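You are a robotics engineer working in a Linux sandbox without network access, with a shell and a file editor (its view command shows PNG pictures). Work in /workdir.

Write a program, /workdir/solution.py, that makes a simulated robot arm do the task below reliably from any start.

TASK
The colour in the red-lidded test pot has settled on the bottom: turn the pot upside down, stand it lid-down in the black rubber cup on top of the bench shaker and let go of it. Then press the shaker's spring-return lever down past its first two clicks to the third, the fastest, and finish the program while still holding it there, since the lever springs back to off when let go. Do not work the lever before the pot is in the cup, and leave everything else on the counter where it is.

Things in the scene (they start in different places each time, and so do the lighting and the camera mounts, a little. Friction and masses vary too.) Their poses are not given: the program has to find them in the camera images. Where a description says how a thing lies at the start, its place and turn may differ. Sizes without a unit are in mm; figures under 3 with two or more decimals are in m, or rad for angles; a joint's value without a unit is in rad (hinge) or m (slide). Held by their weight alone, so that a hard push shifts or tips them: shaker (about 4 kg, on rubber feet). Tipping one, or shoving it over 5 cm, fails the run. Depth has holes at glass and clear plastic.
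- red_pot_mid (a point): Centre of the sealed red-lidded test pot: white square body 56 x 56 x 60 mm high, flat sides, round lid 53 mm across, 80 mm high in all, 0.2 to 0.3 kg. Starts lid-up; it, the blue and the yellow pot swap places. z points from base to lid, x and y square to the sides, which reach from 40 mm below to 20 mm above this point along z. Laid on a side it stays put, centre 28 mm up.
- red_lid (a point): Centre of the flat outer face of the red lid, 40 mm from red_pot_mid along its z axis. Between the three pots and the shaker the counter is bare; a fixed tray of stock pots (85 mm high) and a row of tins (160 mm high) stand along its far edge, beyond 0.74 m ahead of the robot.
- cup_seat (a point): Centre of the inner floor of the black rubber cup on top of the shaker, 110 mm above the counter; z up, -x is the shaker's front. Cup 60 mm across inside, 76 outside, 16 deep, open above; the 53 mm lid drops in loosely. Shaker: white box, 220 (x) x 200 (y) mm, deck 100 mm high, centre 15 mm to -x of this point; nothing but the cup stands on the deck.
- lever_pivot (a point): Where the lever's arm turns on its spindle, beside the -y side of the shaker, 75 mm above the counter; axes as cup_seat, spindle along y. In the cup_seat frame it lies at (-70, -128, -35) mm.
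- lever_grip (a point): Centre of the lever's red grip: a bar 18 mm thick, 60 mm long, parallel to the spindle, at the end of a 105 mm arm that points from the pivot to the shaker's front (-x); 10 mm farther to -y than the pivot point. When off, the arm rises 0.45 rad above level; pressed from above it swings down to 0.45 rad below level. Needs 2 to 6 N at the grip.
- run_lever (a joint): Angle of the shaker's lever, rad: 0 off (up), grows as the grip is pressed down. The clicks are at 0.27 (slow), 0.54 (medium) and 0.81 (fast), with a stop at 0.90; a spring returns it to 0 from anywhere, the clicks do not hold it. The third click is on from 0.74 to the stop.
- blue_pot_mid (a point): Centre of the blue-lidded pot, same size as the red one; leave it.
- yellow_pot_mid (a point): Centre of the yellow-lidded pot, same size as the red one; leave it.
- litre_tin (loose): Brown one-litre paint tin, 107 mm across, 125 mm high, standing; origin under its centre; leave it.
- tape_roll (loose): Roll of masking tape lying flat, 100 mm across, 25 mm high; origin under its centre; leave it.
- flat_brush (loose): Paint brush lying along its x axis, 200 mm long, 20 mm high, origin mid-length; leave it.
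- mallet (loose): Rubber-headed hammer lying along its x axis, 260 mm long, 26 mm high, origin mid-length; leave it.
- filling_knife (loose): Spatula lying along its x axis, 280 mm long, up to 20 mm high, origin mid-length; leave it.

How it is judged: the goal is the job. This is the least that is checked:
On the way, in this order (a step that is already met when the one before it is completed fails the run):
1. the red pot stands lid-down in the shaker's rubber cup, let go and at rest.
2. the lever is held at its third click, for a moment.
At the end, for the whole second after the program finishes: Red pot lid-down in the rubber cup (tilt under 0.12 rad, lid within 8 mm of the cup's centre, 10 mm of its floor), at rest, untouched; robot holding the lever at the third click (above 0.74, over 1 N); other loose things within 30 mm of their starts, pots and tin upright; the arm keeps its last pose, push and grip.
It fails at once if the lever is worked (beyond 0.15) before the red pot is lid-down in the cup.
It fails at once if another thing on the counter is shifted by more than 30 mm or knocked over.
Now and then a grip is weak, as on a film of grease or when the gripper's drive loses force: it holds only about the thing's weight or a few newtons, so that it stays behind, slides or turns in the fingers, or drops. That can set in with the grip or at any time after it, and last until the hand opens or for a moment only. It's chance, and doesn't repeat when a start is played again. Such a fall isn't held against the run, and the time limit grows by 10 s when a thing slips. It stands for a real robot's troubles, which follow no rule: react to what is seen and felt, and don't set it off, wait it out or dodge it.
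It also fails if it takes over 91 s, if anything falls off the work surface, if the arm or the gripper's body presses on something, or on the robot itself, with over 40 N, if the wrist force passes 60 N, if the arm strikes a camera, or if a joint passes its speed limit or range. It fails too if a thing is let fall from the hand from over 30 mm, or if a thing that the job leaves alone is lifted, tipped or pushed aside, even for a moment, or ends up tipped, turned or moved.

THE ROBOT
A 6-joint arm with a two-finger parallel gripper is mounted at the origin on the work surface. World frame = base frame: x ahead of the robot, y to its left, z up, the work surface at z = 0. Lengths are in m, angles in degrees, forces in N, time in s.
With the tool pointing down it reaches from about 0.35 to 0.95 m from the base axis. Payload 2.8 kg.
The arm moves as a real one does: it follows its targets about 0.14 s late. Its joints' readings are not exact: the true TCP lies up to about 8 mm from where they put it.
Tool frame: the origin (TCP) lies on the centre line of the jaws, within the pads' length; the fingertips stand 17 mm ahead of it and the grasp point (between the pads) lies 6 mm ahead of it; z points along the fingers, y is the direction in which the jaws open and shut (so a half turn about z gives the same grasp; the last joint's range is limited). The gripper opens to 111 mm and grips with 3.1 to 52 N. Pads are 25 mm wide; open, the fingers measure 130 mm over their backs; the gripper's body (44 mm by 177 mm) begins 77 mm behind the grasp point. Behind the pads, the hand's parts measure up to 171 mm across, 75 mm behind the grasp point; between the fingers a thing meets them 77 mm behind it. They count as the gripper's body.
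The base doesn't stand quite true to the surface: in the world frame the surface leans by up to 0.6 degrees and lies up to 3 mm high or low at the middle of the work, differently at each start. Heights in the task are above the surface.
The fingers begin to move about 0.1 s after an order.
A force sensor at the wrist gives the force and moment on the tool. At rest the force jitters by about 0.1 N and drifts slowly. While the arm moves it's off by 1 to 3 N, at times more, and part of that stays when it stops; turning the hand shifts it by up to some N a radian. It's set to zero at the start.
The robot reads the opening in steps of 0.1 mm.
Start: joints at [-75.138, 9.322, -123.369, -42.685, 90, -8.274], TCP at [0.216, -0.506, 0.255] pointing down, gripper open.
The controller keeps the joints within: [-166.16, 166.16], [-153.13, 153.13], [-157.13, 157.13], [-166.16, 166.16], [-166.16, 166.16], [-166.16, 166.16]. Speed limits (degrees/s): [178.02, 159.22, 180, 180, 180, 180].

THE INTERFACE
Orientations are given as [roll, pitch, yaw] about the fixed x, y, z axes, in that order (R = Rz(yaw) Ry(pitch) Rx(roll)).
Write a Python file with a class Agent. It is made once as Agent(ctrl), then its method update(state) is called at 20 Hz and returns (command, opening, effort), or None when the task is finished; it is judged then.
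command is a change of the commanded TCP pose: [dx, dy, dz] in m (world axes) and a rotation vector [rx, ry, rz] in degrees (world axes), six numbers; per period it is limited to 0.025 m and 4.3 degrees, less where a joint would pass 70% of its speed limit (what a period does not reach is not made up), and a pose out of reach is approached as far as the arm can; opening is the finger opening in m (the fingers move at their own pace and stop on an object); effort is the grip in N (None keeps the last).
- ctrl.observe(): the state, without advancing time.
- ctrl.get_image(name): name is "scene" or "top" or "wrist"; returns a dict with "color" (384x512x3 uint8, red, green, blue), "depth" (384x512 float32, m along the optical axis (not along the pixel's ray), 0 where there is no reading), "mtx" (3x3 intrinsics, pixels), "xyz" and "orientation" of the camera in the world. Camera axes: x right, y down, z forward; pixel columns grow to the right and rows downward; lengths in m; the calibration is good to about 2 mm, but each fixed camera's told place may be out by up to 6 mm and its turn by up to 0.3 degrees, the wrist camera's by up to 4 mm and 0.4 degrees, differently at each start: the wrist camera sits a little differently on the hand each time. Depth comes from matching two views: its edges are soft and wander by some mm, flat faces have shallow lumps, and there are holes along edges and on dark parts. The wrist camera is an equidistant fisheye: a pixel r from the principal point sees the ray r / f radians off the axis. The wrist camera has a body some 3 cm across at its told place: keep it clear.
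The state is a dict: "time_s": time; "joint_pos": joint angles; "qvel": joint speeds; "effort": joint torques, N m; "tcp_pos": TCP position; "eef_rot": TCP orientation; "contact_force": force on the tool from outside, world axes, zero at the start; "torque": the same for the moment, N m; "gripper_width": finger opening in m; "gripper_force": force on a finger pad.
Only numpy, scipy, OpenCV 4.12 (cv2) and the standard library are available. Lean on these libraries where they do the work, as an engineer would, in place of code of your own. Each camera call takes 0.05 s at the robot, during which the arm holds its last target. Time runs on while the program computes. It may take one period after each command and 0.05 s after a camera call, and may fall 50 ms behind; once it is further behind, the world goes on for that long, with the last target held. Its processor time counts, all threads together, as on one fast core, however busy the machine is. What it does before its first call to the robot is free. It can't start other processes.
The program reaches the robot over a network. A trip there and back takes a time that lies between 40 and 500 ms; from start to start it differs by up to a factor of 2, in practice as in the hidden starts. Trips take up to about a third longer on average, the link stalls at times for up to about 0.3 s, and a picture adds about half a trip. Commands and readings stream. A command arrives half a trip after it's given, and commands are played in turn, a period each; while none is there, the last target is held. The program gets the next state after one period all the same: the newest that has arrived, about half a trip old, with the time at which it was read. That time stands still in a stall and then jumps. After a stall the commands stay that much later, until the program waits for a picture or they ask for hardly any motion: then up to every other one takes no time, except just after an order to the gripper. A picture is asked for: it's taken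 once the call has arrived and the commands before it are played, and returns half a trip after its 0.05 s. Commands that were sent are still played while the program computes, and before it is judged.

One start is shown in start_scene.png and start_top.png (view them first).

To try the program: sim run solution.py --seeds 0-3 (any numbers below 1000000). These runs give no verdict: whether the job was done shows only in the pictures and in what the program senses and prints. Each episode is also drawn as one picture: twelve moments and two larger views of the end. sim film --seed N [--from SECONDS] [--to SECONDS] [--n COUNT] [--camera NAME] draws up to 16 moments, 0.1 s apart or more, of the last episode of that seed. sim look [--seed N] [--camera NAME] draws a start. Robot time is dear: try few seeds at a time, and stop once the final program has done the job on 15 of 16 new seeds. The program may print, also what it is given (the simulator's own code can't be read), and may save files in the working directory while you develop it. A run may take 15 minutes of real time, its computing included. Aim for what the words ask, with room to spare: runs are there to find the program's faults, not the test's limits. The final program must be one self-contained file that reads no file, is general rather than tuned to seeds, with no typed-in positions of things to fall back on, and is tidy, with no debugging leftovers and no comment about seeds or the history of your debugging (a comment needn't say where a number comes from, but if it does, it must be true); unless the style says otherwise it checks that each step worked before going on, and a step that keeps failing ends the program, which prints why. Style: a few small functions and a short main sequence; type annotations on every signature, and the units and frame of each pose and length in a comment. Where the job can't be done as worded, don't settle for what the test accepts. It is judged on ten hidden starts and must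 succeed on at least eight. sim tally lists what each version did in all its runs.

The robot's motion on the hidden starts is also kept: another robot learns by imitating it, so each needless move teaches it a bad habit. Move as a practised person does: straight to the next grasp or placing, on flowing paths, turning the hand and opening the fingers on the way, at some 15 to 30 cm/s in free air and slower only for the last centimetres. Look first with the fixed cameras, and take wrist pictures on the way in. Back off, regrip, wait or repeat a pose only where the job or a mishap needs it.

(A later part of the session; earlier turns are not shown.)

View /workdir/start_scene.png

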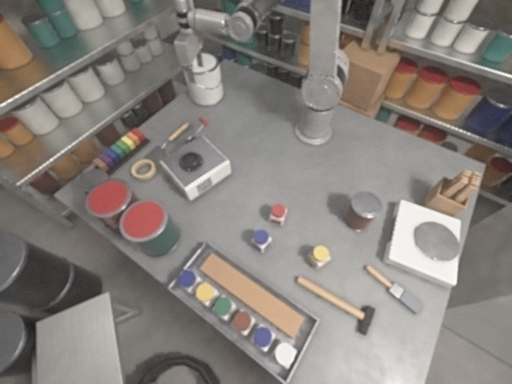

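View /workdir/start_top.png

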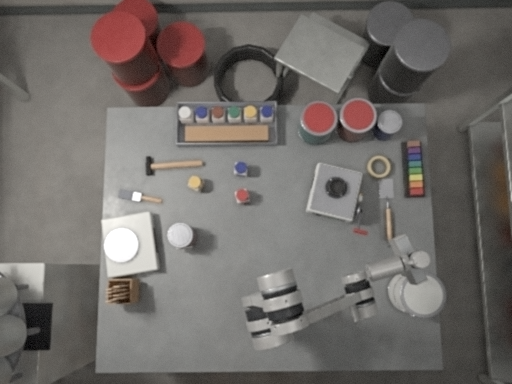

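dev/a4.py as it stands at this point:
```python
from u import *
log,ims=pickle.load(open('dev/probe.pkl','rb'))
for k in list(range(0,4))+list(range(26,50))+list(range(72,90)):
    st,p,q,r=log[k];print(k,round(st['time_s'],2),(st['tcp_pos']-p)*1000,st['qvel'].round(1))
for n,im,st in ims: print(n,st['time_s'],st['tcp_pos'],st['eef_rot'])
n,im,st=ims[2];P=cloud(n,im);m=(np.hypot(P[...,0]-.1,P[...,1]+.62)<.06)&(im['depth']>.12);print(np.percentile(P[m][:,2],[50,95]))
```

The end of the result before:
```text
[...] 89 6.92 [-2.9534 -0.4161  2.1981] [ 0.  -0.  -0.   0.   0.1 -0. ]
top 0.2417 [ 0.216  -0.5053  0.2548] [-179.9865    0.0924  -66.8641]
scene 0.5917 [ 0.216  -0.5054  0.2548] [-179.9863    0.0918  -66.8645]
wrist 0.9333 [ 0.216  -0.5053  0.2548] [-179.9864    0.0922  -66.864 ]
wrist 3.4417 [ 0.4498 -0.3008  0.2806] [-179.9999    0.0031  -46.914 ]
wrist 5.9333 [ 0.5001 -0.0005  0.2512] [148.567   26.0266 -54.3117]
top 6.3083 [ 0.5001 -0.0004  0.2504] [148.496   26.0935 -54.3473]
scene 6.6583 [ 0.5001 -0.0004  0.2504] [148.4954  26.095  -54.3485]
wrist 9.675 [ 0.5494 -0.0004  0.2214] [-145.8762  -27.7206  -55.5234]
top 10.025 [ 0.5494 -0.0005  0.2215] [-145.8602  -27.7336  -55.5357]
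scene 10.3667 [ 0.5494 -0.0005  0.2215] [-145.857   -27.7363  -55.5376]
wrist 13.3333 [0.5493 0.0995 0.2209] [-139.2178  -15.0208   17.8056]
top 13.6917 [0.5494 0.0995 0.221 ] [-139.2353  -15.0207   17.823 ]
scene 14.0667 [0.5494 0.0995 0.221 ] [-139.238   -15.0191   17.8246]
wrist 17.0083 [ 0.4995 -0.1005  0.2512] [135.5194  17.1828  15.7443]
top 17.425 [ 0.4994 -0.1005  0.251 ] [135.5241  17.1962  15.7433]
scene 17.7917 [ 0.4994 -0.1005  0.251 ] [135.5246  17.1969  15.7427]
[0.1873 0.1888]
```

```bash
cd /workdir && cat > solution.py <<'E'
"""Stand the red pot lid-down in the shaker's cup, then hold the lever at its third click.

The hand cannot turn the pot over in one grasp without putting its camera or wrist into the
counter or the deck, so it makes two quarter turns about the jaw axis: grasp leaning one way,
lay the pot down leaning the other way, swing back over it, grasp again and stand it in the cup.

Lengths are in m, angles in rad, forces in N and times in s. Points and poses are in the world
frame unless a comment says otherwise. A hand pose is [x, y, z, yaw, roll, pitch] of the TCP:
at zero angles the fingers point down and the camera is on the +x side; pitch turns the hand
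about the jaw axis, and a positive pitch lowers the camera.
"""
from dataclasses import dataclass
from itertools import product
from typing import Any, Callable, Generator, NamedTuple, Optional

import cv2
import numpy as np
from scipy import ndimage
from scipy.interpolate import BSpline
from scipy.optimize import least_squares
from scipy.spatial.transform import Rotation

Array = np.ndarray
Command = tuple[Array, float, float]
Steps = Generator[Command, None, Any]

PERIOD = 0.05  # s
UP = np.array([0.0, 0.0, 1.0])
QUARTER = np.pi / 2

# Things, m.
POT_HALF_WIDTH, POT_HALF_HEIGHT, LID_RADIUS = 0.028, 0.040, 0.0265
POT_CORNERS = np.array(list(product((-0.026, 0.026), (-0.026, 0.026), (-0.04, 0.02)))
                       + [(0.026 * x, 0.026 * y, 0.04)
                          for x, y in ((1, 0), (-1, 0), (0, 1), (0, -1))])  # pot frame
GRIP_HEIGHT = -0.007  # along the pot's z axis: on the flat sides, near the centre of mass
SEAT_HEIGHT, DECK_HEIGHT = 0.110, 0.100  # above the counter
DECK_CENTRE = np.array([-0.015, 0.0, -0.010])  # cup frame
PIVOT = np.array([-0.070, -0.138, -0.035])  # cup frame: the spindle, abreast of the grip's centre
LEVER_ARM, BAR_RADIUS = 0.105, 0.009
LEVER_RISE, THIRD_CLICK, CLICK_SLACK = 0.45, 0.82, 0.04  # rad
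FAR_EDGE = 0.74  # world x beyond which the stock stands

# Robot. Link lengths in m, fitted to joint and TCP readings.
SHOULDER, OFFSET, UPPER_ARM, FOREARM, WRIST, HAND = 0.2974, 0.0791, 0.4162, 0.3506, 0.2192, 0.2149
JOINT_RANGE = np.radians([166, 153, 157, 166, 166, 166]) - 0.08
JOINT_SPEED = 0.55 * np.radians([178, 159, 180, 180, 180, 180])  # rad/s
GRASP_POINT, FINGERTIP = 0.006, 0.017  # m along the tool's z axis
OPEN, SHUT, GRIP_FORCE = 0.090, 0.002, 20.0  # m, m, N
SPEED, TURN_RATE = 0.26, np.radians(75)  # m/s, rad/s
LEAN, MAX_LEAN = np.radians(45), np.radians(53)  # hand pitch, rad
# Balls [x, y, z, radius] that cover the hand's body, camera and last joints; tool frame, m.
BODY_BALLS = np.array([(0, y, z, 0.025) for y in np.linspace(-0.068, 0.068, 5) for z in (-0.094, -0.13)]
                      + [(0.08, 0, -0.146, 0.02), (0.045, 0, -0.15, 0.025),
                         (0, 0, -0.17, 0.045), (0, 0, -HAND, 0.055)])

# Map of the things to leave alone: world position of its first cell and cell size in m.
MAP_ORIGIN, MAP_CELL, MAP_SHAPE = np.array([-0.15, -0.8, 0.0]), 0.01, (120, 160, 30)
MAX_GRASPS, MAX_TRIES = 8, 4


class Failure(Exception):
    """A step keeps failing: the program ends."""


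class Slip(Exception):
    """The pot is not between the fingers."""


class Frame(NamedTuple):
    """A rigid pose: origin in m and rotation matrix, both in the parent frame."""
    p: Array
    R: Array

    def local(self, points: Array) -> Array:
        return (points - self.p) @ self.R

    def world(self, points: Array) -> Array:
        return points @ self.R.T + self.p

    def inverse(self) -> "Frame":
        return Frame(-self.p @ self.R, self.R.T)

    def then(self, child: "Frame") -> "Frame":
        return Frame(self.world(child.p), self.R @ child.R)


class View(NamedTuple):
    """One picture as a point cloud."""
    points: Array  # world, m
    red: Array  # per point
    solid: Array  # per point: not on a depth edge
    eye: Array  # camera position, world, m
    hand: Frame  # TCP when the picture was taken, world


@dataclass
class Scene:
    """What is known of the counter, all in the world frame."""
    counter: Frame  # a point of the surface near the work, z along its normal
    cup: Frame  # cup_seat
    pot: Frame  # red_pot_mid, when last seen or put down
    clutter: Array  # distance in m from each map cell to the nearest thing to leave alone


# ---------------------------------------------------------------- shapes (signed distances, m)

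def wrap(angle: Any) -> Any:
    return (angle + np.pi) % (2 * np.pi) - np.pi


def turn(rotation_vector: Array) -> Array:
    return Rotation.from_rotvec(rotation_vector).as_matrix()


def slab(*excess: Array) -> Array:
    """Distance from a solid, given by how far a point exceeds each of its half sizes."""
    q = np.array(excess)
    return np.linalg.norm(np.maximum(q, 0), axis=0) + np.minimum(q.max(axis=0), 0)


def pot_distance(q: Array, may_be_lid: Any = True) -> Array:
    """q in the pot frame. Points that are not red are measured to the body alone."""
    x, y, z = np.moveaxis(q, -1, 0)
    body = slab(abs(x) - POT_HALF_WIDTH, abs(y) - POT_HALF_WIDTH, abs(z + 0.01) - 0.03)
    lid = slab(np.hypot(x, y) - LID_RADIUS, abs(z - 0.02) - 0.02)
    return np.where(may_be_lid, np.minimum(body, lid), body)


def shaker_distance(q: Array) -> Array:
    """q in the cup frame: the box, the cup's flange, its floor and its wall."""
    x, y, z = np.moveaxis(q, -1, 0)
    r = np.hypot(x, y)
    return np.minimum.reduce([slab(abs(x + 0.015) - 0.11, abs(y) - 0.10, z + 0.010),
                              slab(r - 0.046, z + 0.004), slab(r - 0.038, z),
                              slab(abs(r - 0.034) - 0.004, z - 0.016)])


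def bar_distance(q: Array) -> Array:
    """q from the centre of the lever's grip, in the cup frame's axes."""
    return slab(np.hypot(q[..., 0], q[..., 2]) - BAR_RADIUS, abs(q[..., 1]) - 0.03)


def lever_arm(angle: Any) -> Array:
    """From the pivot to the grip at a lever angle; cup frame axes, m."""
    rise = LEVER_RISE - np.asarray(angle)
    return LEVER_ARM * np.stack([-np.cos(rise), 0 * rise, np.sin(rise)], axis=-1)


def support_distance(scene: Scene, points: Array) -> Array:
    """From world points to the counter or the shaker."""
    return np.minimum(scene.counter.local(points)[..., 2], shaker_distance(scene.cup.local(points)))


def clutter_distance(scene: Scene, points: Array) -> Array:
    cells = np.moveaxis((points - MAP_ORIGIN) / MAP_CELL, -1, 0)
    return ndimage.map_coordinates(scene.clutter, cells, order=1, mode="nearest")


# ---------------------------------------------------------------- seeing

def point_cloud(image: dict, fisheye: bool, hand: Frame) -> View:
    depth, mtx = image["depth"], image["mtx"]
    rows, cols = np.nonzero(depth)
    x, y = (cols - mtx[0, 2]) / mtx[0, 0], (rows - mtx[1, 2]) / mtx[1, 1]
    angle = np.hypot(x, y) + 1e-9
    stretch = np.tan(angle) / angle if fisheye else 1.0
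    z = depth[rows, cols]
    camera = Frame(np.asarray(image["xyz"]),
                   Rotation.from_euler("xyz", image["orientation"], degrees=True).as_matrix())
    step = cv2.morphologyEx(depth, cv2.MORPH_GRADIENT, np.ones((3, 3), np.uint8))[rows, cols]
    hue, saturation, value = cv2.cvtColor(image["color"], cv2.COLOR_RGB2HSV)[rows, cols].T
    red = ((hue < 8) | (hue > 170)) & (saturation > 70) & (value > 30)
    points = camera.world(np.column_stack([x * stretch * z, y * stretch * z, z]))
    return View(points, red, step < 0.035 * z, camera.p, hand)


def thin(mask: Array, count: int) -> Array:
    """Indices of at most `count` evenly spread true entries."""
    chosen = np.flatnonzero(mask)
    return chosen[::len(chosen) // count + 1]


def fit(distance: Callable[[Array], Array], points: Array, start: Frame, axes: Array,
        noise: float = 0.001) -> Frame:
    """Shift a shape, and turn it about the given world axes, onto the points (noise in m)."""
    def moved(x: Array) -> Frame:  # x: shift, then arcs at 50 mm, in m
        return Frame(start.p + x[:3], turn(x[3:] @ axes / 0.05) @ start.R)

    def residuals(x: Array) -> Array:
        return np.r_[distance(moved(x).local(points)), 0.03 * x]

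    return moved(least_squares(residuals, np.zeros(3 + len(axes)), loss="soft_l1", f_scale=noise,
                               x_scale=0.01, ftol=1e-3, gtol=None, max_nfev=20).x)


def find_counter(view: View, near: Array, radius: float) -> Frame:
    """The counter's plane within `radius` m of a world point."""
    offset = view.points[:, :2] - near[:2]
    mask = view.solid & (abs(view.points[:, 2]) < 0.025) & (np.hypot(*offset.T) < radius)
    if mask.sum() < 100:
        raise Failure("the counter is not in view")
    return fit(lambda q: q[:, 2], view.points[thin(mask, 500)],
               Frame(np.r_[near[:2], 0.0], np.eye(3)), np.eye(3)[:2])


def map_cells(points: Array) -> tuple[Array, Array]:
    """Map row and column under each world point."""
    cells = np.rint((points[:, :2] - MAP_ORIGIN[:2]) / MAP_CELL).astype(int)
    return tuple(np.clip(cells, 0, np.array(MAP_SHAPE[:2]) - 1).T)


def clusters(points: Array, mask: Array) -> list[Array]:
    """Indices of the masked points, in groups that hang together seen from above, largest first."""
    chosen = np.flatnonzero(mask)
    cells, grid = map_cells(points[chosen]), np.zeros(MAP_SHAPE[:2], bool)
    grid[cells] = True
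    labels, count = ndimage.label(grid, np.ones((3, 3)))
    return sorted((chosen[labels[cells] == k + 1] for k in range(count)), key=len, reverse=True)


def survey_shaker(points: Array, view: View) -> Frame:
    """The cup frame, from the deck's outline and the side the red grip is on (points levelled)."""
    for deck in clusters(points, view.solid & (abs(points[:, 2] - DECK_HEIGHT) < 0.008)):
        centre, size, degrees = cv2.minAreaRect(points[deck, :2].astype(np.float32))
        if not 0.17 < min(size) <= max(size) < 0.26:
            continue
        turns = [turn(UP * (np.radians(degrees) + k * QUARTER)) for k in range(4)]
        cups = [Frame(np.r_[centre, DECK_HEIGHT] - R @ DECK_CENTRE, R) for R in turns]
        votes = [np.sum(bar_distance(cup.local(points[view.red]) - PIVOT - lever_arm(0.0)) < 0.025)
                 for cup in cups]
        if max(votes) > 3:
            return cups[int(np.argmax(votes))]
    raise Failure("the shaker was not found")


def survey_pot(points: Array, view: View) -> Frame:
    """The upright red pot: a lid-sized red patch with nothing taller round it (points levelled)."""
    for lid in clusters(points, view.red & (abs(points[:, 2] - 0.08) < 0.012) & (points[:, 0] < FAR_EDGE)):
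        centre, radius = cv2.minEnclosingCircle(points[lid, :2].astype(np.float32))
        near = points[(np.hypot(*(points[:, :2] - centre).T) < 0.048) & (points[:, 2] > 0.012)]
        if 0.018 < radius < 0.04 and np.percentile(near[:, 2], 95) < 0.095:
            pots = [fit(pot_distance, near, Frame(np.r_[centre, POT_HALF_HEIGHT], turn(UP * yaw)),
                        UP[None], 0.002) for yaw in np.arange(3) * QUARTER / 3]
            return min(pots, key=lambda pot: abs(pot_distance(pot.local(near))).sum())
    raise Failure("the red pot was not found")


def survey(view: View) -> Scene:
    """Everything on the counter, from the fixed camera, with the counter taken as z = 0."""
    plane = find_counter(view, np.array([0.5, 0.0]), 0.5)
    points = np.column_stack([view.points[:, :2], plane.local(view.points)[:, 2]])
    cup, pot = survey_shaker(points, view), survey_pot(points, view)
    others = points[view.solid & (points[:, 2] > 0.012) & (points[:, 2] < 0.21)]
    others = others[(shaker_distance(cup.local(others)) > 0.015) & (pot_distance(pot.local(others)) > 0.02)]
    heights = np.full(MAP_SHAPE[:2], -1.0)
    np.maximum.at(heights, map_cells(others), others[:, 2])
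    free = np.arange(MAP_SHAPE[2]) * MAP_CELL > heights[..., None] + MAP_CELL / 2
    clutter = ndimage.distance_transform_edt(free, sampling=MAP_CELL) - MAP_CELL / 2
    return Scene(Frame(np.zeros(3), np.eye(3)), cup, pot, clutter)


def find_cup(view: View, guess: Frame) -> Frame:
    """The cup frame refined from a wrist picture; the guess may be 2 cm out."""
    q = guess.local(view.points)
    near = view.solid & (np.hypot(q[:, 0], q[:, 1]) < 0.075) & (abs(q[:, 2]) < 0.03)
    if near.sum() < 500:
        raise Failure("the cup is not in view")
    deck = np.percentile(q[near, 2], 20)
    raised = near & (q[:, 2] > deck + 0.004) & (q[:, 2] < deck + 0.028)
    flange = clusters(view.points, raised)[0]
    centre, _ = cv2.minEnclosingCircle(q[flange, :2].astype(np.float32))
    start = Frame(guess.world(np.r_[centre, deck - DECK_CENTRE[2]]), guess.R)
    on_shaker = near & (q[:, 2] < deck + 0.028)
    return fit(shaker_distance, view.points[thin(on_shaker, 1500)], start, np.eye(3)[:2])


def find_bar(view: View, guess: Frame) -> Frame:
    """The lever's grip, near a guess that has the cup frame's axes."""
    mask = view.red & view.solid
    mask[mask] = bar_distance(guess.local(view.points[mask])) < 0.03
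    if mask.sum() < 30:
        raise Failure("the lever's grip is not in view")
    points = view.points[thin(mask, 300)]
    start = Frame(points.mean(axis=0) - UP * BAR_RADIUS, guess.R)
    return fit(bar_distance, points, start, np.empty((0, 3)))


def pot_points(view: View, scene: Scene, opening: float, radius: float) -> Optional[Array]:
    """Indices of the largest patch within `radius` m of the pot's last place that is nothing else."""
    mask = view.solid & (np.hypot(*(view.points[:, :2] - scene.pot.p[:2]).T) < radius)
    points = view.points[mask]
    x, y, z = view.hand.local(points).T
    fingers = (abs(x) < 0.02) & (abs(abs(y) - opening / 2 - 0.012) < 0.018) & (z < 0.026)
    mask[mask] = (~fingers & (z > -0.058) & (points[:, 2] < scene.pot.p[2] + radius)
                  & (support_distance(scene, points) > 0.008) & (clutter_distance(scene, points) > 0.012))
    found = clusters(view.points, mask)
    return found[0] if found and len(found[0]) > 60 else None


def misfit(pot: Frame, view: View, patch: Array, scene: Scene) -> float:
    """Share of the evidence against a pot pose: points off it, rays through it, sunken corners."""
    off = np.mean(abs(pot_distance(pot.local(view.points[patch]), view.red[patch])) > 0.003)
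    rays = view.points[::23] - view.eye
    lengths, reach = np.linalg.norm(rays, axis=1), np.linalg.norm(pot.p - view.eye)
    close = rays @ (pot.p - view.eye) > lengths * np.sqrt(max(reach ** 2 - 0.06 ** 2, 0.0))
    along = reach + np.linspace(-0.04, 0.04, 9)[:, None]
    samples = view.eye + along[..., None] * rays[close] / lengths[close, None]
    inside = pot_distance(pot.local(samples)) < -0.003
    through = (inside & (along < lengths[close] - 0.01)).any(axis=0).sum() / max(inside.any(axis=0).sum(), 1)
    return float(off + through + np.mean(support_distance(scene, pot.world(POT_CORNERS)) < -0.01))


def find_pot(view: View, scene: Scene, opening: float, held: bool, radius: float = 0.09) -> Optional[Frame]:
    """The pot's pose: as expected if that fits the picture, otherwise the best of all turns."""
    patch = pot_points(view, scene, opening, radius)
    if patch is None:
        return None
    jaw = view.hand.R[:, 1]
    axes = jaw[None] if held else np.eye(3)

    def best(starts: list[Frame], count: int) -> tuple[float, Frame]:
        some = patch[::len(patch) // count + 1]
        pots = [fit(lambda q: pot_distance(q, view.red[some]), view.points[some], start, axes)
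                for start in starts]
        return min(((misfit(pot, view, some, scene), pot) for pot in pots), key=lambda pair: pair[0])

    error, pot = best([scene.pot], 600)
    if error > 0.08:
        surface = view.points[patch].mean(axis=0)
        middle = surface + 0.022 * (surface - view.eye) / np.linalg.norm(surface - view.eye)
        if held:
            turns = [turn(jaw * angle) @ scene.pot.R for angle in np.arange(8) * QUARTER / 2]
        else:
            angles = [(yaw, tilt) for tilt in (0, 180) for yaw in (0, 30, 60)]
            angles += [(yaw, 90) for yaw in range(0, 360, 30)]
            turns = Rotation.from_euler("ZY", angles, degrees=True).as_matrix()
        error, pot = best([pot, best([Frame(middle, R) for R in turns], 150)[1]], 600)
    return pot if error < 0.3 else None


# ---------------------------------------------------------------- planning

def rotations(poses: Array) -> Array:
    """Tool rotation matrices of hand poses."""
    return Rotation.from_euler("ZXY", poses[..., 3:]).as_matrix() * [1, -1, -1]


def frame_of(pose: Array) -> Frame:
    return Frame(pose[:3], rotations(pose))


def pose_of(hand: Frame) -> Array:
    """Hand pose whose yaw lies within the last joint's range."""
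    yaw, roll, pitch = Rotation.from_matrix(hand.R * [1, -1, -1]).as_euler("ZXY")
    bearing = np.arctan2(hand.p[1], hand.p[0]) - OFFSET / np.hypot(*hand.p[:2])
    return np.r_[hand.p, bearing + wrap(yaw - bearing), roll, pitch]


def shifted(pose: Array, offset: Array) -> Array:
    """Hand poses moved by world offsets in m."""
    return pose + np.concatenate([offset, np.zeros_like(offset)], axis=-1)


def arm_posture(poses: Array) -> tuple[Array, Array]:
    """Joint angles for hand poses, and world points along the wrist link (four per pose)."""
    R = rotations(poses)
    joint5 = poses[:, :3] - HAND * R[:, :, 2]
    q1 = np.arctan2(joint5[:, 1], joint5[:, 0]) - np.arcsin(np.minimum(OFFSET / np.hypot(*joint5[:, :2].T), 1))
    ahead = np.column_stack([np.cos(q1), np.sin(q1), 0 * q1])
    left = np.cross(UP, ahead)
    slope = np.arctan2(-R[:, 2, 2], np.sum(R[:, :, 2] * ahead, axis=1))
    link = ahead * np.sin(slope)[:, None] + UP * np.cos(slope)[:, None]
    joint4 = joint5 - WRIST * link
    out, rise = np.sum(joint4 * ahead, axis=1), joint4[:, 2] - SHOULDER
    elbow = np.arccos(np.clip((out ** 2 + rise ** 2 - UPPER_ARM ** 2 - FOREARM ** 2)
                              / (2 * UPPER_ARM * FOREARM), -1, 1))
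    q2 = np.arctan2(out, rise) - np.arctan2(FOREARM * np.sin(elbow), UPPER_ARM + FOREARM * np.cos(elbow))
    q5 = np.arccos(-np.sum(R[:, :, 2] * left, axis=1))
    q6 = np.arctan2(-np.sum(R[:, :, 1] * link, axis=1), np.sum(R[:, :, 0] * link, axis=1))
    joints = np.column_stack([q1, q2, -elbow, slope - q2 - elbow, q5, q6])
    return joints, np.stack([(joint4 + joint5) / 2, joint4, joint4 - 0.06 * left, joint4 - 0.11 * left], axis=1)


def clearance(scene: Scene, poses: Array, opening: float, held: Optional[Frame] = None,
              mind_pot: bool = True) -> Array:
    """Free distance in m round each part of the hand and wrist (columns) at each pose (rows).

    `held` is the pot's pose in the tool frame while it is carried. Poses out of reach get -1.
    """
    balls = [(x, side * (opening / 2 + 0.7 * r), z, r) for side in (-1, 1) for x in (-0.007, 0.007)
             for z, r in ((0.011, 0.007), (-0.008, 0.008), (-0.03, 0.01), (-0.055, 0.013))]
    if held is not None:
        balls += [(*corner, 0.0) for corner in held.world(POT_CORNERS)]
    balls = np.vstack([balls, BODY_BALLS])
    joints, wrist = arm_posture(poses)
    hand = poses[:, None, :3] + balls[:, :3] @ rotations(poses).transpose(0, 2, 1)
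    centres = np.concatenate([hand, wrist], axis=1)
    free = np.minimum.reduce([support_distance(scene, centres), clutter_distance(scene, centres) - 0.005,
                              np.hypot(centres[..., 0], centres[..., 1]) - 0.12])
    if held is None and mind_pot:
        free = np.minimum(free, pot_distance(scene.pot.local(centres)))
    free -= np.r_[balls[:, 3], 0.05, 0.06, 0.06, 0.05]
    free[(abs(joints) > JOINT_RANGE).any(axis=1) | (joints[:, 2] > -0.3)] = -1.0
    return free


def crowding(free: Array) -> Array:
    """Cost per pose of being close to things, on the scale of seconds of motion."""
    return 0.5 * np.sum(np.maximum(1 - free / 0.04, 0) ** 2, axis=1) + 1e3 * (free.min(axis=1) < 0.002)


def grip_pitch(hand: Array, pot: Array) -> float:
    """The hand pitch at which the pot would be lid-down, from the two rotation matrices."""
    lid = pot[:, 2] @ hand
    return float(np.arctan2(lid[0], lid[2]))


def resting_pitch(lid_down: float) -> tuple[float, int]:
    """For a grip pitch: the hand pitch to put the pot down at, and the regrasps then needed."""
    if np.radians(28) < lid_down < MAX_LEAN:
        return lid_down, 0
    options = [(wrap(lid_down + k * QUARTER), regrasps) for k, regrasps in ((-1, 1), (0, 1), (2, 2), (1, 2))]
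    return next(option for option in options if abs(option[0]) <= MAX_LEAN)


def standoff(pose: Array) -> Array:
    """World offset in m from a grasp to where the hand stops to look at it."""
    return 0.06 * (UP - rotations(pose)[..., 2])


def plan_grasp(scene: Scene, start: Array) -> Array:
    """The hand pose on two flat sides of the pot that gets it into the cup soonest."""
    pot, poses, costs = scene.pot, [], []
    for side, lid_down in product(range(4), np.radians(np.arange(-175, 181, 5))):
        R = pot.R @ turn(UP * side * QUARTER) @ turn(np.array([0.0, -lid_down, 0.0]))
        pose = pose_of(Frame(pot.world(UP * GRIP_HEIGHT) - GRASP_POINT * R[:, 2], R))
        if abs(pose[4]) < 0.6 and abs(pose[5]) < MAX_LEAN:
            pitch, regrasps = resting_pitch(lid_down)
            poses.append(pose)
            costs.append(8 * regrasps + 0.7 * abs(pose[3] - start[3]) + 3 * (pose[5] ** 2 + pitch ** 2))
    if not poses:
        raise Failure("the pot has no sides within the hand's reach")
    poses = np.array(poses)
    costs += crowding(clearance(scene, poses, OPEN))
    costs += crowding(clearance(scene, shifted(poses, standoff(poses)), OPEN))
    if costs.min() > 1e3:
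        raise Failure("there is no room to grasp the pot")
    return poses[np.argmin(costs)]


def plan_lay(scene: Scene, start: Array, held: Frame, pitch: float) -> Array:
    """A hand pose that rests the pot on the way to the cup, with room to swing round it."""
    middle = (start[:3] + scene.cup.p) / 2
    steps = np.arange(-0.16, 0.17, 0.04)
    spots = np.array([(middle[0] + dx, middle[1] + dy, POT_HALF_WIDTH + scene.counter.p[2], yaw, 0, 0)
                      for dx, dy, yaw in product(steps, steps, np.radians([60, 75, 90, 105, 120]))])
    spots = np.vstack([spots, spots * [1, 1, 1, -1, 1, 1]])
    spots = spots[np.minimum(clutter_distance(scene, spots[:, :3]),
                             shaker_distance(scene.cup.local(spots[:, :3]))) > 0.07]
    spots[:, 3] += np.arctan2(spots[:, 1], spots[:, 0]) - 0.15
    costs = (0.7 * abs(spots[:, 3] - start[3]) + 0.3 * abs(spots[:, 3])
             + 30 * np.sum((spots[:, :2] - middle[:2]) ** 2, axis=1))
    for lean in (-LEAN, max(pitch, LEAN)):
        spots[:, 5] = lean
        poses = shifted(spots, -GRASP_POINT * rotations(spots)[:, :, 2])
        costs += crowding(clearance(scene, poses, OPEN, mind_pot=False))
    if not len(costs) or costs.min() > 1e3:
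        raise Failure("there is no room to lay the pot down")
    spot = spots[np.argmin(costs)]
    return resting_pose(np.r_[spot[:5], pitch], held, scene.counter, spot[:3])


def plan_seat(scene: Scene, start: Array, held: Frame, pitch: float) -> Optional[Array]:
    """A hand pose that stands the pot in the cup, if the fingers leave room for it."""
    facing = np.arctan2(scene.cup.R[1, 0], scene.cup.R[0, 0])
    poses = np.array([resting_pose(np.r_[scene.cup.p, facing + yaw, 0, pitch], held, scene.cup, scene.cup.p)
                      for yaw in np.radians(np.arange(-120, 121, 10))])
    costs = (0.5 * (poses[:, 3] - start[3]) ** 2 + 0.25 * (poses[:, 3] - facing) ** 2
             + crowding(clearance(scene, poses, 2 * POT_HALF_WIDTH, mind_pot=False)))
    return poses[np.argmin(costs)] if costs.min() < 1e3 else None


def resting_pose(pose: Array, held: Frame, surface: Frame, spot: Array) -> Array:
    """The hand pose nearest `pose` that rests the held pot flat on a surface, centred over a spot."""
    R = rotations(pose)
    normal = surface.R[:, 2]
    axis = int(np.argmax(abs(normal @ R @ held.R)))
    upward = (R @ held.R)[:, axis]
    R = Rotation.align_vectors(normal, upward * np.sign(upward @ normal))[0].as_matrix() @ R
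    height = POT_HALF_HEIGHT if axis == 2 else POT_HALF_WIDTH
    centre = spot + normal * (height - surface.local(spot)[2])
    return pose_of(Frame(centre - R @ held.p, R))


def curve(control: Array) -> Array:
    """Hand poses along a smooth curve from the first control pose to the last."""
    knots = np.r_[0, 0, 0, np.linspace(0, 1, len(control) - 2), 1, 1, 1]
    return BSpline(knots, control, 3)(np.linspace(0, 1, 81))


def arc_length(path: Array) -> Array:
    """Distance in m travelled by the TCP up to each pose."""
    return np.r_[0, np.cumsum(np.linalg.norm(np.diff(path[:, :3], axis=0), axis=1))]


def route(scene: Scene, start: Array, leave: Array, goal: Array, arrive: Array, opening: float,
          held: Optional[Frame] = None) -> Array:
    """The lowest clear curve between two hand poses; `leave` and `arrive` are world offsets in m."""
    paths, shortfalls = [], []
    for lift in (0.0, 0.015, 0.03, 0.05, 0.075, 0.1, 0.14, 0.2):
        middle = np.linspace(shifted(start, leave + lift * UP), shifted(goal, arrive + lift * UP), 4)
        path = curve(np.vstack([start, middle, goal]))
        free, travelled = clearance(scene, path[::2], opening, held), arc_length(path)[::2, None]
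        wanted = np.minimum(free[0] + 0.15 * travelled, free[-1] + 0.15 * (travelled[-1] - travelled))
        shortfall = np.max(np.minimum(wanted - 0.006, 0.025) - free)
        if shortfall <= 0:
            return path
        if np.all(free > np.minimum(wanted - 0.006, 0.003)):
            paths.append(path)
            shortfalls.append(shortfall + 0.05 * lift)
    if not paths:
        raise Failure("there is no clear path for the hand")
    return paths[int(np.argmin(shortfalls))]


def timed(path: Array, end_speed: float) -> Array:
    """One hand pose per period along a path, easing in and out and slowing to end_speed (m/s)."""
    travelled = arc_length(path)
    speed = np.minimum(SPEED, end_speed + 2.5 * (travelled[-1] - travelled[1:]))
    durations = np.maximum.reduce([
        np.diff(travelled) / speed, np.linalg.norm(np.diff(path[:, 3:], axis=0), axis=1) / TURN_RATE,
        np.max(abs(np.diff(arm_posture(path)[0], axis=0)) / JOINT_SPEED, axis=1)])
    clock = np.r_[0, np.cumsum(durations + 1e-6)]
    window = np.hanning(10)[1:-1]
    ticks = np.clip(np.arange(2 - len(window), clock[-1] / PERIOD + len(window)) * PERIOD, 0, clock[-1])
    eased = np.convolve(ticks, window / window.sum(), "valid")
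    return np.column_stack([np.interp(eased, clock, column) for column in path.T])


# ---------------------------------------------------------------- moving

class Arm:
    """The robot's commanded pose and fingers, and its latest readings."""

    def __init__(self, ctrl: Any) -> None:
        self.ctrl = ctrl
        self.state = ctrl.observe()
        self.pose = pose_of(self.hand())  # commanded hand pose
        self.opening = float(self.state["gripper_width"])  # commanded, m
        self.holding = False

    def hand(self) -> Frame:
        """The TCP as read, world."""
        return Frame(np.asarray(self.state["tcp_pos"]),
                     Rotation.from_euler("xyz", self.state["eef_rot"], degrees=True).as_matrix())

    def step(self, pose: Array) -> Steps:
        """Command one period's motion, then check that a held pot is still there."""
        spin = Rotation.from_matrix(rotations(pose) @ rotations(self.pose).T).as_rotvec(degrees=True)
        shift, self.pose = pose[:3] - self.pose[:3], pose
        yield np.r_[shift, spin], self.opening, GRIP_FORCE
        if self.holding and self.state["gripper_width"] < 0.045:
            raise Slip("the pot slipped out of the fingers")

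    def hold(self, periods: int) -> Steps:
        for _ in range(periods):
            yield from self.step(self.pose)

    def follow(self, path: Array, end_speed: float = SPEED, opening: Optional[float] = None) -> Steps:
        """Run along a path; the fingers go to `opening` (m) from half way."""
        poses = timed(path, end_speed)
        for k, pose in enumerate(poses):
            if opening is not None and 2 * k >= len(poses):
                self.opening = opening
            yield from self.step(pose)

    def feel_along(self, path: Array, end_speed: float, limit: float) -> Steps:
        """Run a path to rest. Returns None, or the TCP height where `limit` N from below stopped it."""
        rest = self.state["contact_force"][2]
        for pose in [*timed(path, end_speed), *[path[-1]] * 30]:
            yield from self.step(pose)
            if self.state["contact_force"][2] - rest > limit:
                return float(self.state["tcp_pos"][2])
            if np.linalg.norm(self.hand().p - path[-1, :3]) < 0.002 and np.allclose(pose, path[-1]):
                break
        return None

    def look(self, camera: str) -> View:
        image = self.ctrl.get_image(camera)
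        self.state = self.ctrl.observe()
        return point_cloud(image, camera == "wrist", self.hand())

    def wrist_view(self) -> Steps:
        """A wrist picture, once the arm has caught up with its target."""
        yield from self.hold(3)
        view = self.look("wrist")
        yield from self.hold(1)
        return view


def reach(arm: Arm, scene: Scene, leave: Array) -> Steps:
    """Bring the open fingers round the pot, looking at it on the way in."""
    grasp = plan_grasp(scene, arm.pose)
    for _ in range(MAX_TRIES):
        stop = shifted(grasp, standoff(grasp))
        yield from arm.follow(route(scene, arm.pose, leave, stop, standoff(grasp) / 4, OPEN), opening=OPEN)
        view = yield from arm.wrist_view()
        scene.counter = find_counter(view, scene.pot.p, 0.25)
        pot = find_pot(view, scene, arm.state["gripper_width"], held=False)
        if pot is None:
            raise Slip("the pot is not where it was expected")
        scene.pot, leave = pot, np.zeros(3)
        grasp = plan_grasp(scene, arm.pose)
        if abs(grasp[3:] - arm.pose[3:]).max() < 1.0:
            yield from arm.follow(route(scene, arm.pose, leave, grasp, 0.6 * standoff(grasp), OPEN), 0.04)
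            return
    raise Failure("the pot looks different from every side")


def swing(arm: Arm, scene: Scene) -> Steps:
    """Turn the open hand about the pot it has just put down, to the next grasp."""
    grasp = plan_grasp(scene, arm.pose)
    yield from arm.follow(route(scene, arm.pose, 0.008 * UP, grasp, 0.008 * UP, OPEN))


def grip(arm: Arm, scene: Scene) -> Steps:
    """Close on the pot and check width and force. Returns the pot's pose in the tool frame."""
    for _ in range(2):
        arm.opening = 0.0
        for _ in range(40):
            yield from arm.hold(1)
            width = arm.state["gripper_width"]
            if width < 0.045:
                raise Slip("the fingers closed on nothing")
            if width < 0.062 and arm.state["gripper_force"] > 0.6 * GRIP_FORCE:
                arm.holding = True
                return frame_of(arm.pose).inverse().then(scene.pot)
        arm.opening = OPEN
        yield from arm.hold(10)
    raise Slip("the fingers get no firm hold of the pot")


def destination(scene: Scene, start: Array, held: Frame) -> tuple[Array, bool]:
    """Where this grasp can put the pot: a hand pose, and whether that is in the cup."""
    pitch, regrasps = resting_pitch(grip_pitch(np.eye(3), held.R))
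    seat = plan_seat(scene, start, held, pitch) if regrasps == 0 else None
    return (seat, True) if seat is not None else (plan_lay(scene, start, held, pitch), False)


def put_down(arm: Arm, scene: Scene, held: Frame) -> Steps:
    """Carry the pot, sight it and its place in one picture, lower it. Returns whether into the cup."""
    goal, in_cup = destination(scene, arm.pose, held)
    for _ in range(MAX_TRIES):
        hover = shifted(goal, UP * (0.052 if in_cup else 0.03))
        yield from arm.follow(route(scene, arm.pose, 0.04 * UP, hover, 0.012 * UP, 2 * POT_HALF_WIDTH, held))
        view = yield from arm.wrist_view()
        scene.pot = view.hand.then(held)
        if in_cup:
            scene.cup = find_cup(view, scene.cup)
        else:
            scene.counter = find_counter(view, scene.pot.p, 0.15)
        pot = find_pot(view, scene, arm.state["gripper_width"], held=True)
        if pot is None:
            print("the pot cannot be made out in the hand")
            continue
        before, held = held, view.hand.inverse().then(pot)
        if Rotation.from_matrix(held.R @ before.R.T).magnitude() > 0.12 or np.linalg.norm(held.p - before.p) > 0.012:
            print("the pot has shifted in the fingers")
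            goal, in_cup = destination(scene, arm.pose, held)
            continue
        surface, spot = (scene.cup, scene.cup.p) if in_cup else (scene.counter, pot.p)
        goal = resting_pose(arm.pose, held, surface, spot)
        above = shifted(goal, UP * (arm.pose[2] - goal[2]))
        path = curve(np.array([arm.pose, *np.linspace(above, goal, 6)[1:]]))
        stopped = yield from arm.feel_along(path, 0.025, 8.0)
        if stopped is None or stopped < goal[2] + 0.006:
            scene.pot = frame_of(goal).then(held)
            arm.holding, arm.opening = False, OPEN
            yield from arm.hold(5)
            return in_cup
        print("the pot met something on the way down")
    raise Failure("the pot could not be put down")


def search(arm: Arm, scene: Scene) -> Steps:
    """After a slip: open, back off and find where the pot has come to rest."""
    where = arm.hand().p
    arm.holding, arm.opening = False, OPEN
    yield from arm.hold(8)
    scene.pot = Frame(where, scene.pot.R)
    bearing = np.arctan2(where[1], where[0])
    yaw = bearing + np.clip(arm.pose[3] - bearing, -2.0, 2.0)
    lookout = np.r_[where[:2], max(0.27, arm.pose[2]), yaw, 0.0, 0.0]
    back = shifted(arm.pose, standoff(arm.pose) * 0.7)
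    yield from arm.follow(curve(np.array([arm.pose, back, (back + lookout) / 2, lookout])))
    for camera, radius in (("wrist", 0.2), ("wrist", 0.4), ("scene", 0.5)):
        yield from arm.hold(3)
        pot = find_pot(arm.look(camera), scene, OPEN, held=False, radius=radius)
        if pot is not None:
            scene.pot = pot
            return
    raise Failure("the pot was not found after it slipped")


def inspect(arm: Arm, scene: Scene) -> Steps:
    """Leave the pot for a pose over the lever that shows both. Returns the picture if it is seated."""
    flipped = scene.cup.R * [1, -1, -1]
    lookout = pose_of(Frame(scene.cup.world(np.array([-0.125, -0.085, 0.145])), flipped))
    yield from arm.follow(route(scene, arm.pose, 0.8 * standoff(arm.pose), lookout, 0.01 * UP, OPEN), opening=SHUT)
    view = yield from arm.wrist_view()
    scene.cup = find_cup(view, scene.cup)
    pot = find_pot(view, scene, arm.state["gripper_width"], held=False)
    if pot is None:
        raise Slip("the pot is not in the cup")
    scene.pot = pot
    lid = scene.cup.local(pot.world(UP * POT_HALF_HEIGHT))
    if np.hypot(*lid[:2]) < 0.009 and abs(lid[2]) < 0.005 and pot.R[:, 2] @ scene.cup.R[:, 2] < -np.cos(0.08):
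        return view
    print("the pot is not seated in the cup")
    return None


def seat_pot(arm: Arm, scene: Scene) -> Steps:
    """Grasp and put down the pot until it stands in the cup. Returns the picture that shows it."""
    beside = False  # the open fingers are still round the pot
    for _ in range(MAX_GRASPS):
        try:
            yield from swing(arm, scene) if beside else reach(arm, scene, np.zeros(3))
            held = yield from grip(arm, scene)
            beside = not (yield from put_down(arm, scene, held))
            view = None if beside else (yield from inspect(arm, scene))
            if view is not None:
                return view
        except Slip as slip:
            print(slip)
            beside = False
            yield from search(arm, scene)
    raise Failure(f"the pot is not in the cup after {MAX_GRASPS} grasps")


def press_lever(arm: Arm, scene: Scene, view: View) -> Steps:
    """Push the grip down its arc with the shut fingertips until a picture shows the third click."""
    bar = find_bar(view, Frame(scene.cup.world(PIVOT + lever_arm(0.0)), scene.cup.R))
    pivot = Frame(bar.world(-lever_arm(0.0)), bar.R)
    tcp = np.array([-0.002, -0.008, BAR_RADIUS + FINGERTIP])  # from the grip, beside its arm; cup axes

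    def pressing(angles: Array) -> Array:
        return shifted(np.r_[0, 0, 0, arm.pose[3:]], pivot.world(lever_arm(angles) + tcp))

    aim, arc = THIRD_CLICK, pressing(np.linspace(0.0, THIRD_CLICK, 6))
    control = np.vstack([arm.pose, shifted(arc[0], 0.05 * UP), shifted(arc[0], 0.02 * UP), arc])
    yield from arm.follow(curve(control[:4]), 0.06) if False else ()
    path = curve(control)
    for _ in range(MAX_TRIES):
        yield from arm.feel_along(path, 0.02, 20.0)
        view = yield from arm.wrist_view()
        bar = find_bar(view, Frame(pivot.world(lever_arm(aim)), pivot.R))
        rise = find_counter(view, bar.p, 0.15).local(bar.p)[2] - SEAT_HEIGHT - PIVOT[2]
        angle = LEVER_RISE - np.arcsin(np.clip(rise / LEVER_ARM, -1, 1))
        if abs(angle - THIRD_CLICK) < CLICK_SLACK:
            print(f"done: the pot is in the cup and the lever is held at {angle:.2f} rad")
            return
        if abs(angle - THIRD_CLICK) > 0.2:
            break
        aim += THIRD_CLICK - angle
        path = np.linspace(arm.pose, pressing(aim), 10)
    raise Failure(f"the lever is at {angle:.2f} rad, not at its third click")


def job(arm: Arm) -> Steps:
    try:
        scene = survey(arm.look("scene"))
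        view = yield from seat_pot(arm, scene)
        yield from press_lever(arm, scene, view)
    except (Failure, Slip) as failure:
        print(f"stopped: {failure}")


class Agent:
    def __init__(self, ctrl: Any) -> None:
        self.arm = Arm(ctrl)
        self.steps = job(self.arm)

    def update(self, state: dict) -> Optional[Command]:
        self.arm.state = state
        return next(self.steps, None)
E
sed -i '/if False else/d' solution.py
cat > dev/tail.py <<'E'

# ---- development logging, appended to a copy of the solution
import pickle as _pk, time as _tm, traceback as _tb
_LOG=dict(states=[],images=[],calls=[])
_NOW=[0.0]
class _Ctrl:
    def __init__(s,c): s.c=c
    def observe(s): return s.c.observe()
    def get_image(s,n):
        im=s.c.get_image(n); st=s.c.observe(); _LOG['images'].append((n,im,st)); return im
def _fmt(r):
    if isinstance(r,Frame): return 'p=%s z=%s yaw=%.1f'%(np.round(r.p*1000,1),np.round(r.R[:,2],3),np.degrees(np.arctan2(r.R[1,0],r.R[0,0])))
    if isinstance(r,Scene): return 'pot %s cup %s'%(_fmt(r.pot),_fmt(r.cup))
    if isinstance(r,np.ndarray) and r.shape==(6,): return '%s %s'%(np.round(r[:3]*1000,1),np.round(np.degrees(r[3:]),1))
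    if isinstance(r,np.ndarray) and r.ndim==2: return 'len %.3f zmax %.3f'%(arc_length(r)[-1],r[:,2].max())
    if isinstance(r,tuple): return ' '.join(_fmt(x) for x in r)
    return str(r)
def _wrap(n):
    f=globals()[n]
    def g(*a,**k):
        t=_tm.process_time(); r=f(*a,**k); print('%5.2f %s (%d ms) %s'%(_NOW[0],n,(_tm.process_time()-t)*1000,_fmt(r))); return r
    globals()[n]=g
for _n in 'survey find_cup find_pot find_bar find_counter misfit plan_grasp destination route'.split(): _wrap(_n)
_A=Agent
class Agent(_A):
    def __init__(s,c): super().__init__(_Ctrl(c))
    def update(s,st):
        _NOW[0]=st['time_s']
        try: r=super().update(st)
        except Exception: print(_tb.format_exc()); r=None
        _LOG['states'].append((st,s.arm.pose.copy(),s.arm.opening))
        if r is None:
            k=int(abs(_LOG['images'][0][1]['xyz'][0])*1e7)%100000
            _pk.dump(_LOG,open('/workdir/dev/log_%d.pkl'%k,'wb')); print('log',k)
        return r
E
cat > dev/t0.py <<'E'
import sys,time;sys.path.insert(0,'.');sys.path.insert(0,'dev')
from solution import *
import pickle
np.set_printoptions(precision=4,suppress=True,linewidth=150)
log,ims=pickle.load(open('dev/probe.pkl','rb'))
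H=lambda st:Frame(st['tcp_pos'],Rotation.from_euler('xyz',st['eef_rot'],degrees=True).as_matrix())
V=lambda i:point_cloud(ims[i][1],ims[i][0]=='wrist',H(ims[i][2]))
for i in (2,4,7,10,13): print(np.degrees(arm_posture(pose_of(H(ims[i][2]))[None])[0][0])-ims[i][2]['joint_pos'])
t=time.time();s=survey(V(1));print(time.time()-t,s.pot,s.cup)
for i in (3,13,7): t=time.time();print(find_cup(V(i),s.cup).p,time.time()-t)
print(find_bar(V(3),Frame(s.cup.world(PIVOT+lever_arm(0.)),s.cup.R)).p,s.cup.world(PIVOT+lever_arm(0.)))
for i in (10,4):
    v=V(i);t=time.time();s.counter=find_counter(v,s.pot.p,.25);print(s.counter.p,find_pot(v,s,ims[i][2]['gripper_width'],False),time.time()-t)
s=survey(V(1))
p0=pose_of(H(ims[0][2]));D=lambda p:np.r_[p[:3],np.degrees(p[3:])]
t=time.time();g=plan_grasp(s,p0);print(D(g),time.time()-t)
t=time.time();r=route(s,p0,np.zeros(3),shifted(g,standoff(g)),standoff(g)/4,OPEN);print(r[::10,:3],len(timed(r,.26)),time.time()-t)
held=frame_of(g).inverse().then(s.pot);print(np.degrees(grip_pitch(np.eye(3),held.R)))
t=time.time();l,c=destination(s,g,held);print(D(l),c,time.time()-t)
r=route(s,g,.04*UP,shifted(l,.03*UP),.012*UP,.056,held);print(r[::10,:3],len(timed(r,.26)))
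s.pot=frame_of(l).then(held);g=plan_grasp(s,l);print(D(g))
r=route(s,l,.008*UP,g,.008*UP,OPEN);print(r[::10,:3],len(timed(r,.26)))
held=frame_of(g).inverse().then(s.pot);l,c=destination(s,g,held);print(D(l),c)
r=route(s,g,.04*UP,shifted(l,.052*UP),.012*UP,.056,held);print(r[::10,:3],len(timed(r,.26)))
E
python3 dev/t0.py
```

```text
[ 0.0042 -0.0033 -0.0047 -0.0014  0.      0.0042]
[ 0.0038 -0.0032 -0.0036 -0.0002  0.0024  0.0029]
[ 0.0054  0.0037 -0.0084 -0.0127 -0.0036  0.004 ]
[ 0.0028 -0.0023 -0.0061 -0.0062  0.0006  0.0036]
[ 0.0063 -0.0063 -0.0038  0.0092 -0.0002  0.0092]
0.11496186256408691 Frame(p=array([0.5827, 0.1434, 0.037 ]), R=array([[ 0.0111, -0.9999,  0.    ],
       [ 0.9999,  0.0111,  0.    ],
       [ 0.    ,  0.    ,  1.    ]])) Frame(p=array([ 0.5381, -0.23  ,  0.11  ]), R=array([[ 0.9982,  0.0606,  0.    ],
       [-0.0606,  0.9982,  0.    ],
       [ 0.    ,  0.    ,  1.    ]]))
[ 0.5309 -0.226   0.1105] 0.02606678009033203
[ 0.5305 -0.2286  0.112 ] 0.01810431480407715
[ 0.5302 -0.2273  0.1093] 0.02782726287841797
[ 0.3564 -0.3485  0.1205] [ 0.3655 -0.3577  0.1207]
[0.5827 0.1434 0.0006] Frame(p=array([0.582 , 0.1412, 0.0398]), R=array([[ 0.062 , -0.9978,  0.0224],
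       [ 0.9981,  0.0621,  0.0038],
       [-0.0052,  0.0221,  0.9997]])) 0.018589496612548828
[0.5827 0.1434 0.0037] Frame(p=array([0.585 , 0.1413, 0.0427]), R=array([[ 0.0633, -0.9978,  0.0199],
       [ 0.998 ,  0.0635,  0.0049],
       [-0.0062,  0.0196,  0.9998]])) 0.018456220626831055
[  0.5827   0.1473   0.0346 -90.6386   0.     -40.    ] 0.020561933517456055
Traceback (most recent call last):
  File "/workdir/dev/t0.py", line 17, in <module>
    t=time.time();r=route(s,p0,np.zeros(3),shifted(g,standoff(g)),standoff(g)/4,OPEN);print(r[::10,:3],len(timed(r,.26)),time.time()-t)
                    ~~~~~^^^^^^^^^^^^^^^^^^^^^^^^^^^^^^^^^^^^^^^^^^^^^^^^^^^^^^^^^^^^
  File "/workdir/solution.py", line 523, in route
    raise Failure("there is no clear path for the hand")
solution.Failure: there is no clear path for the hand
```

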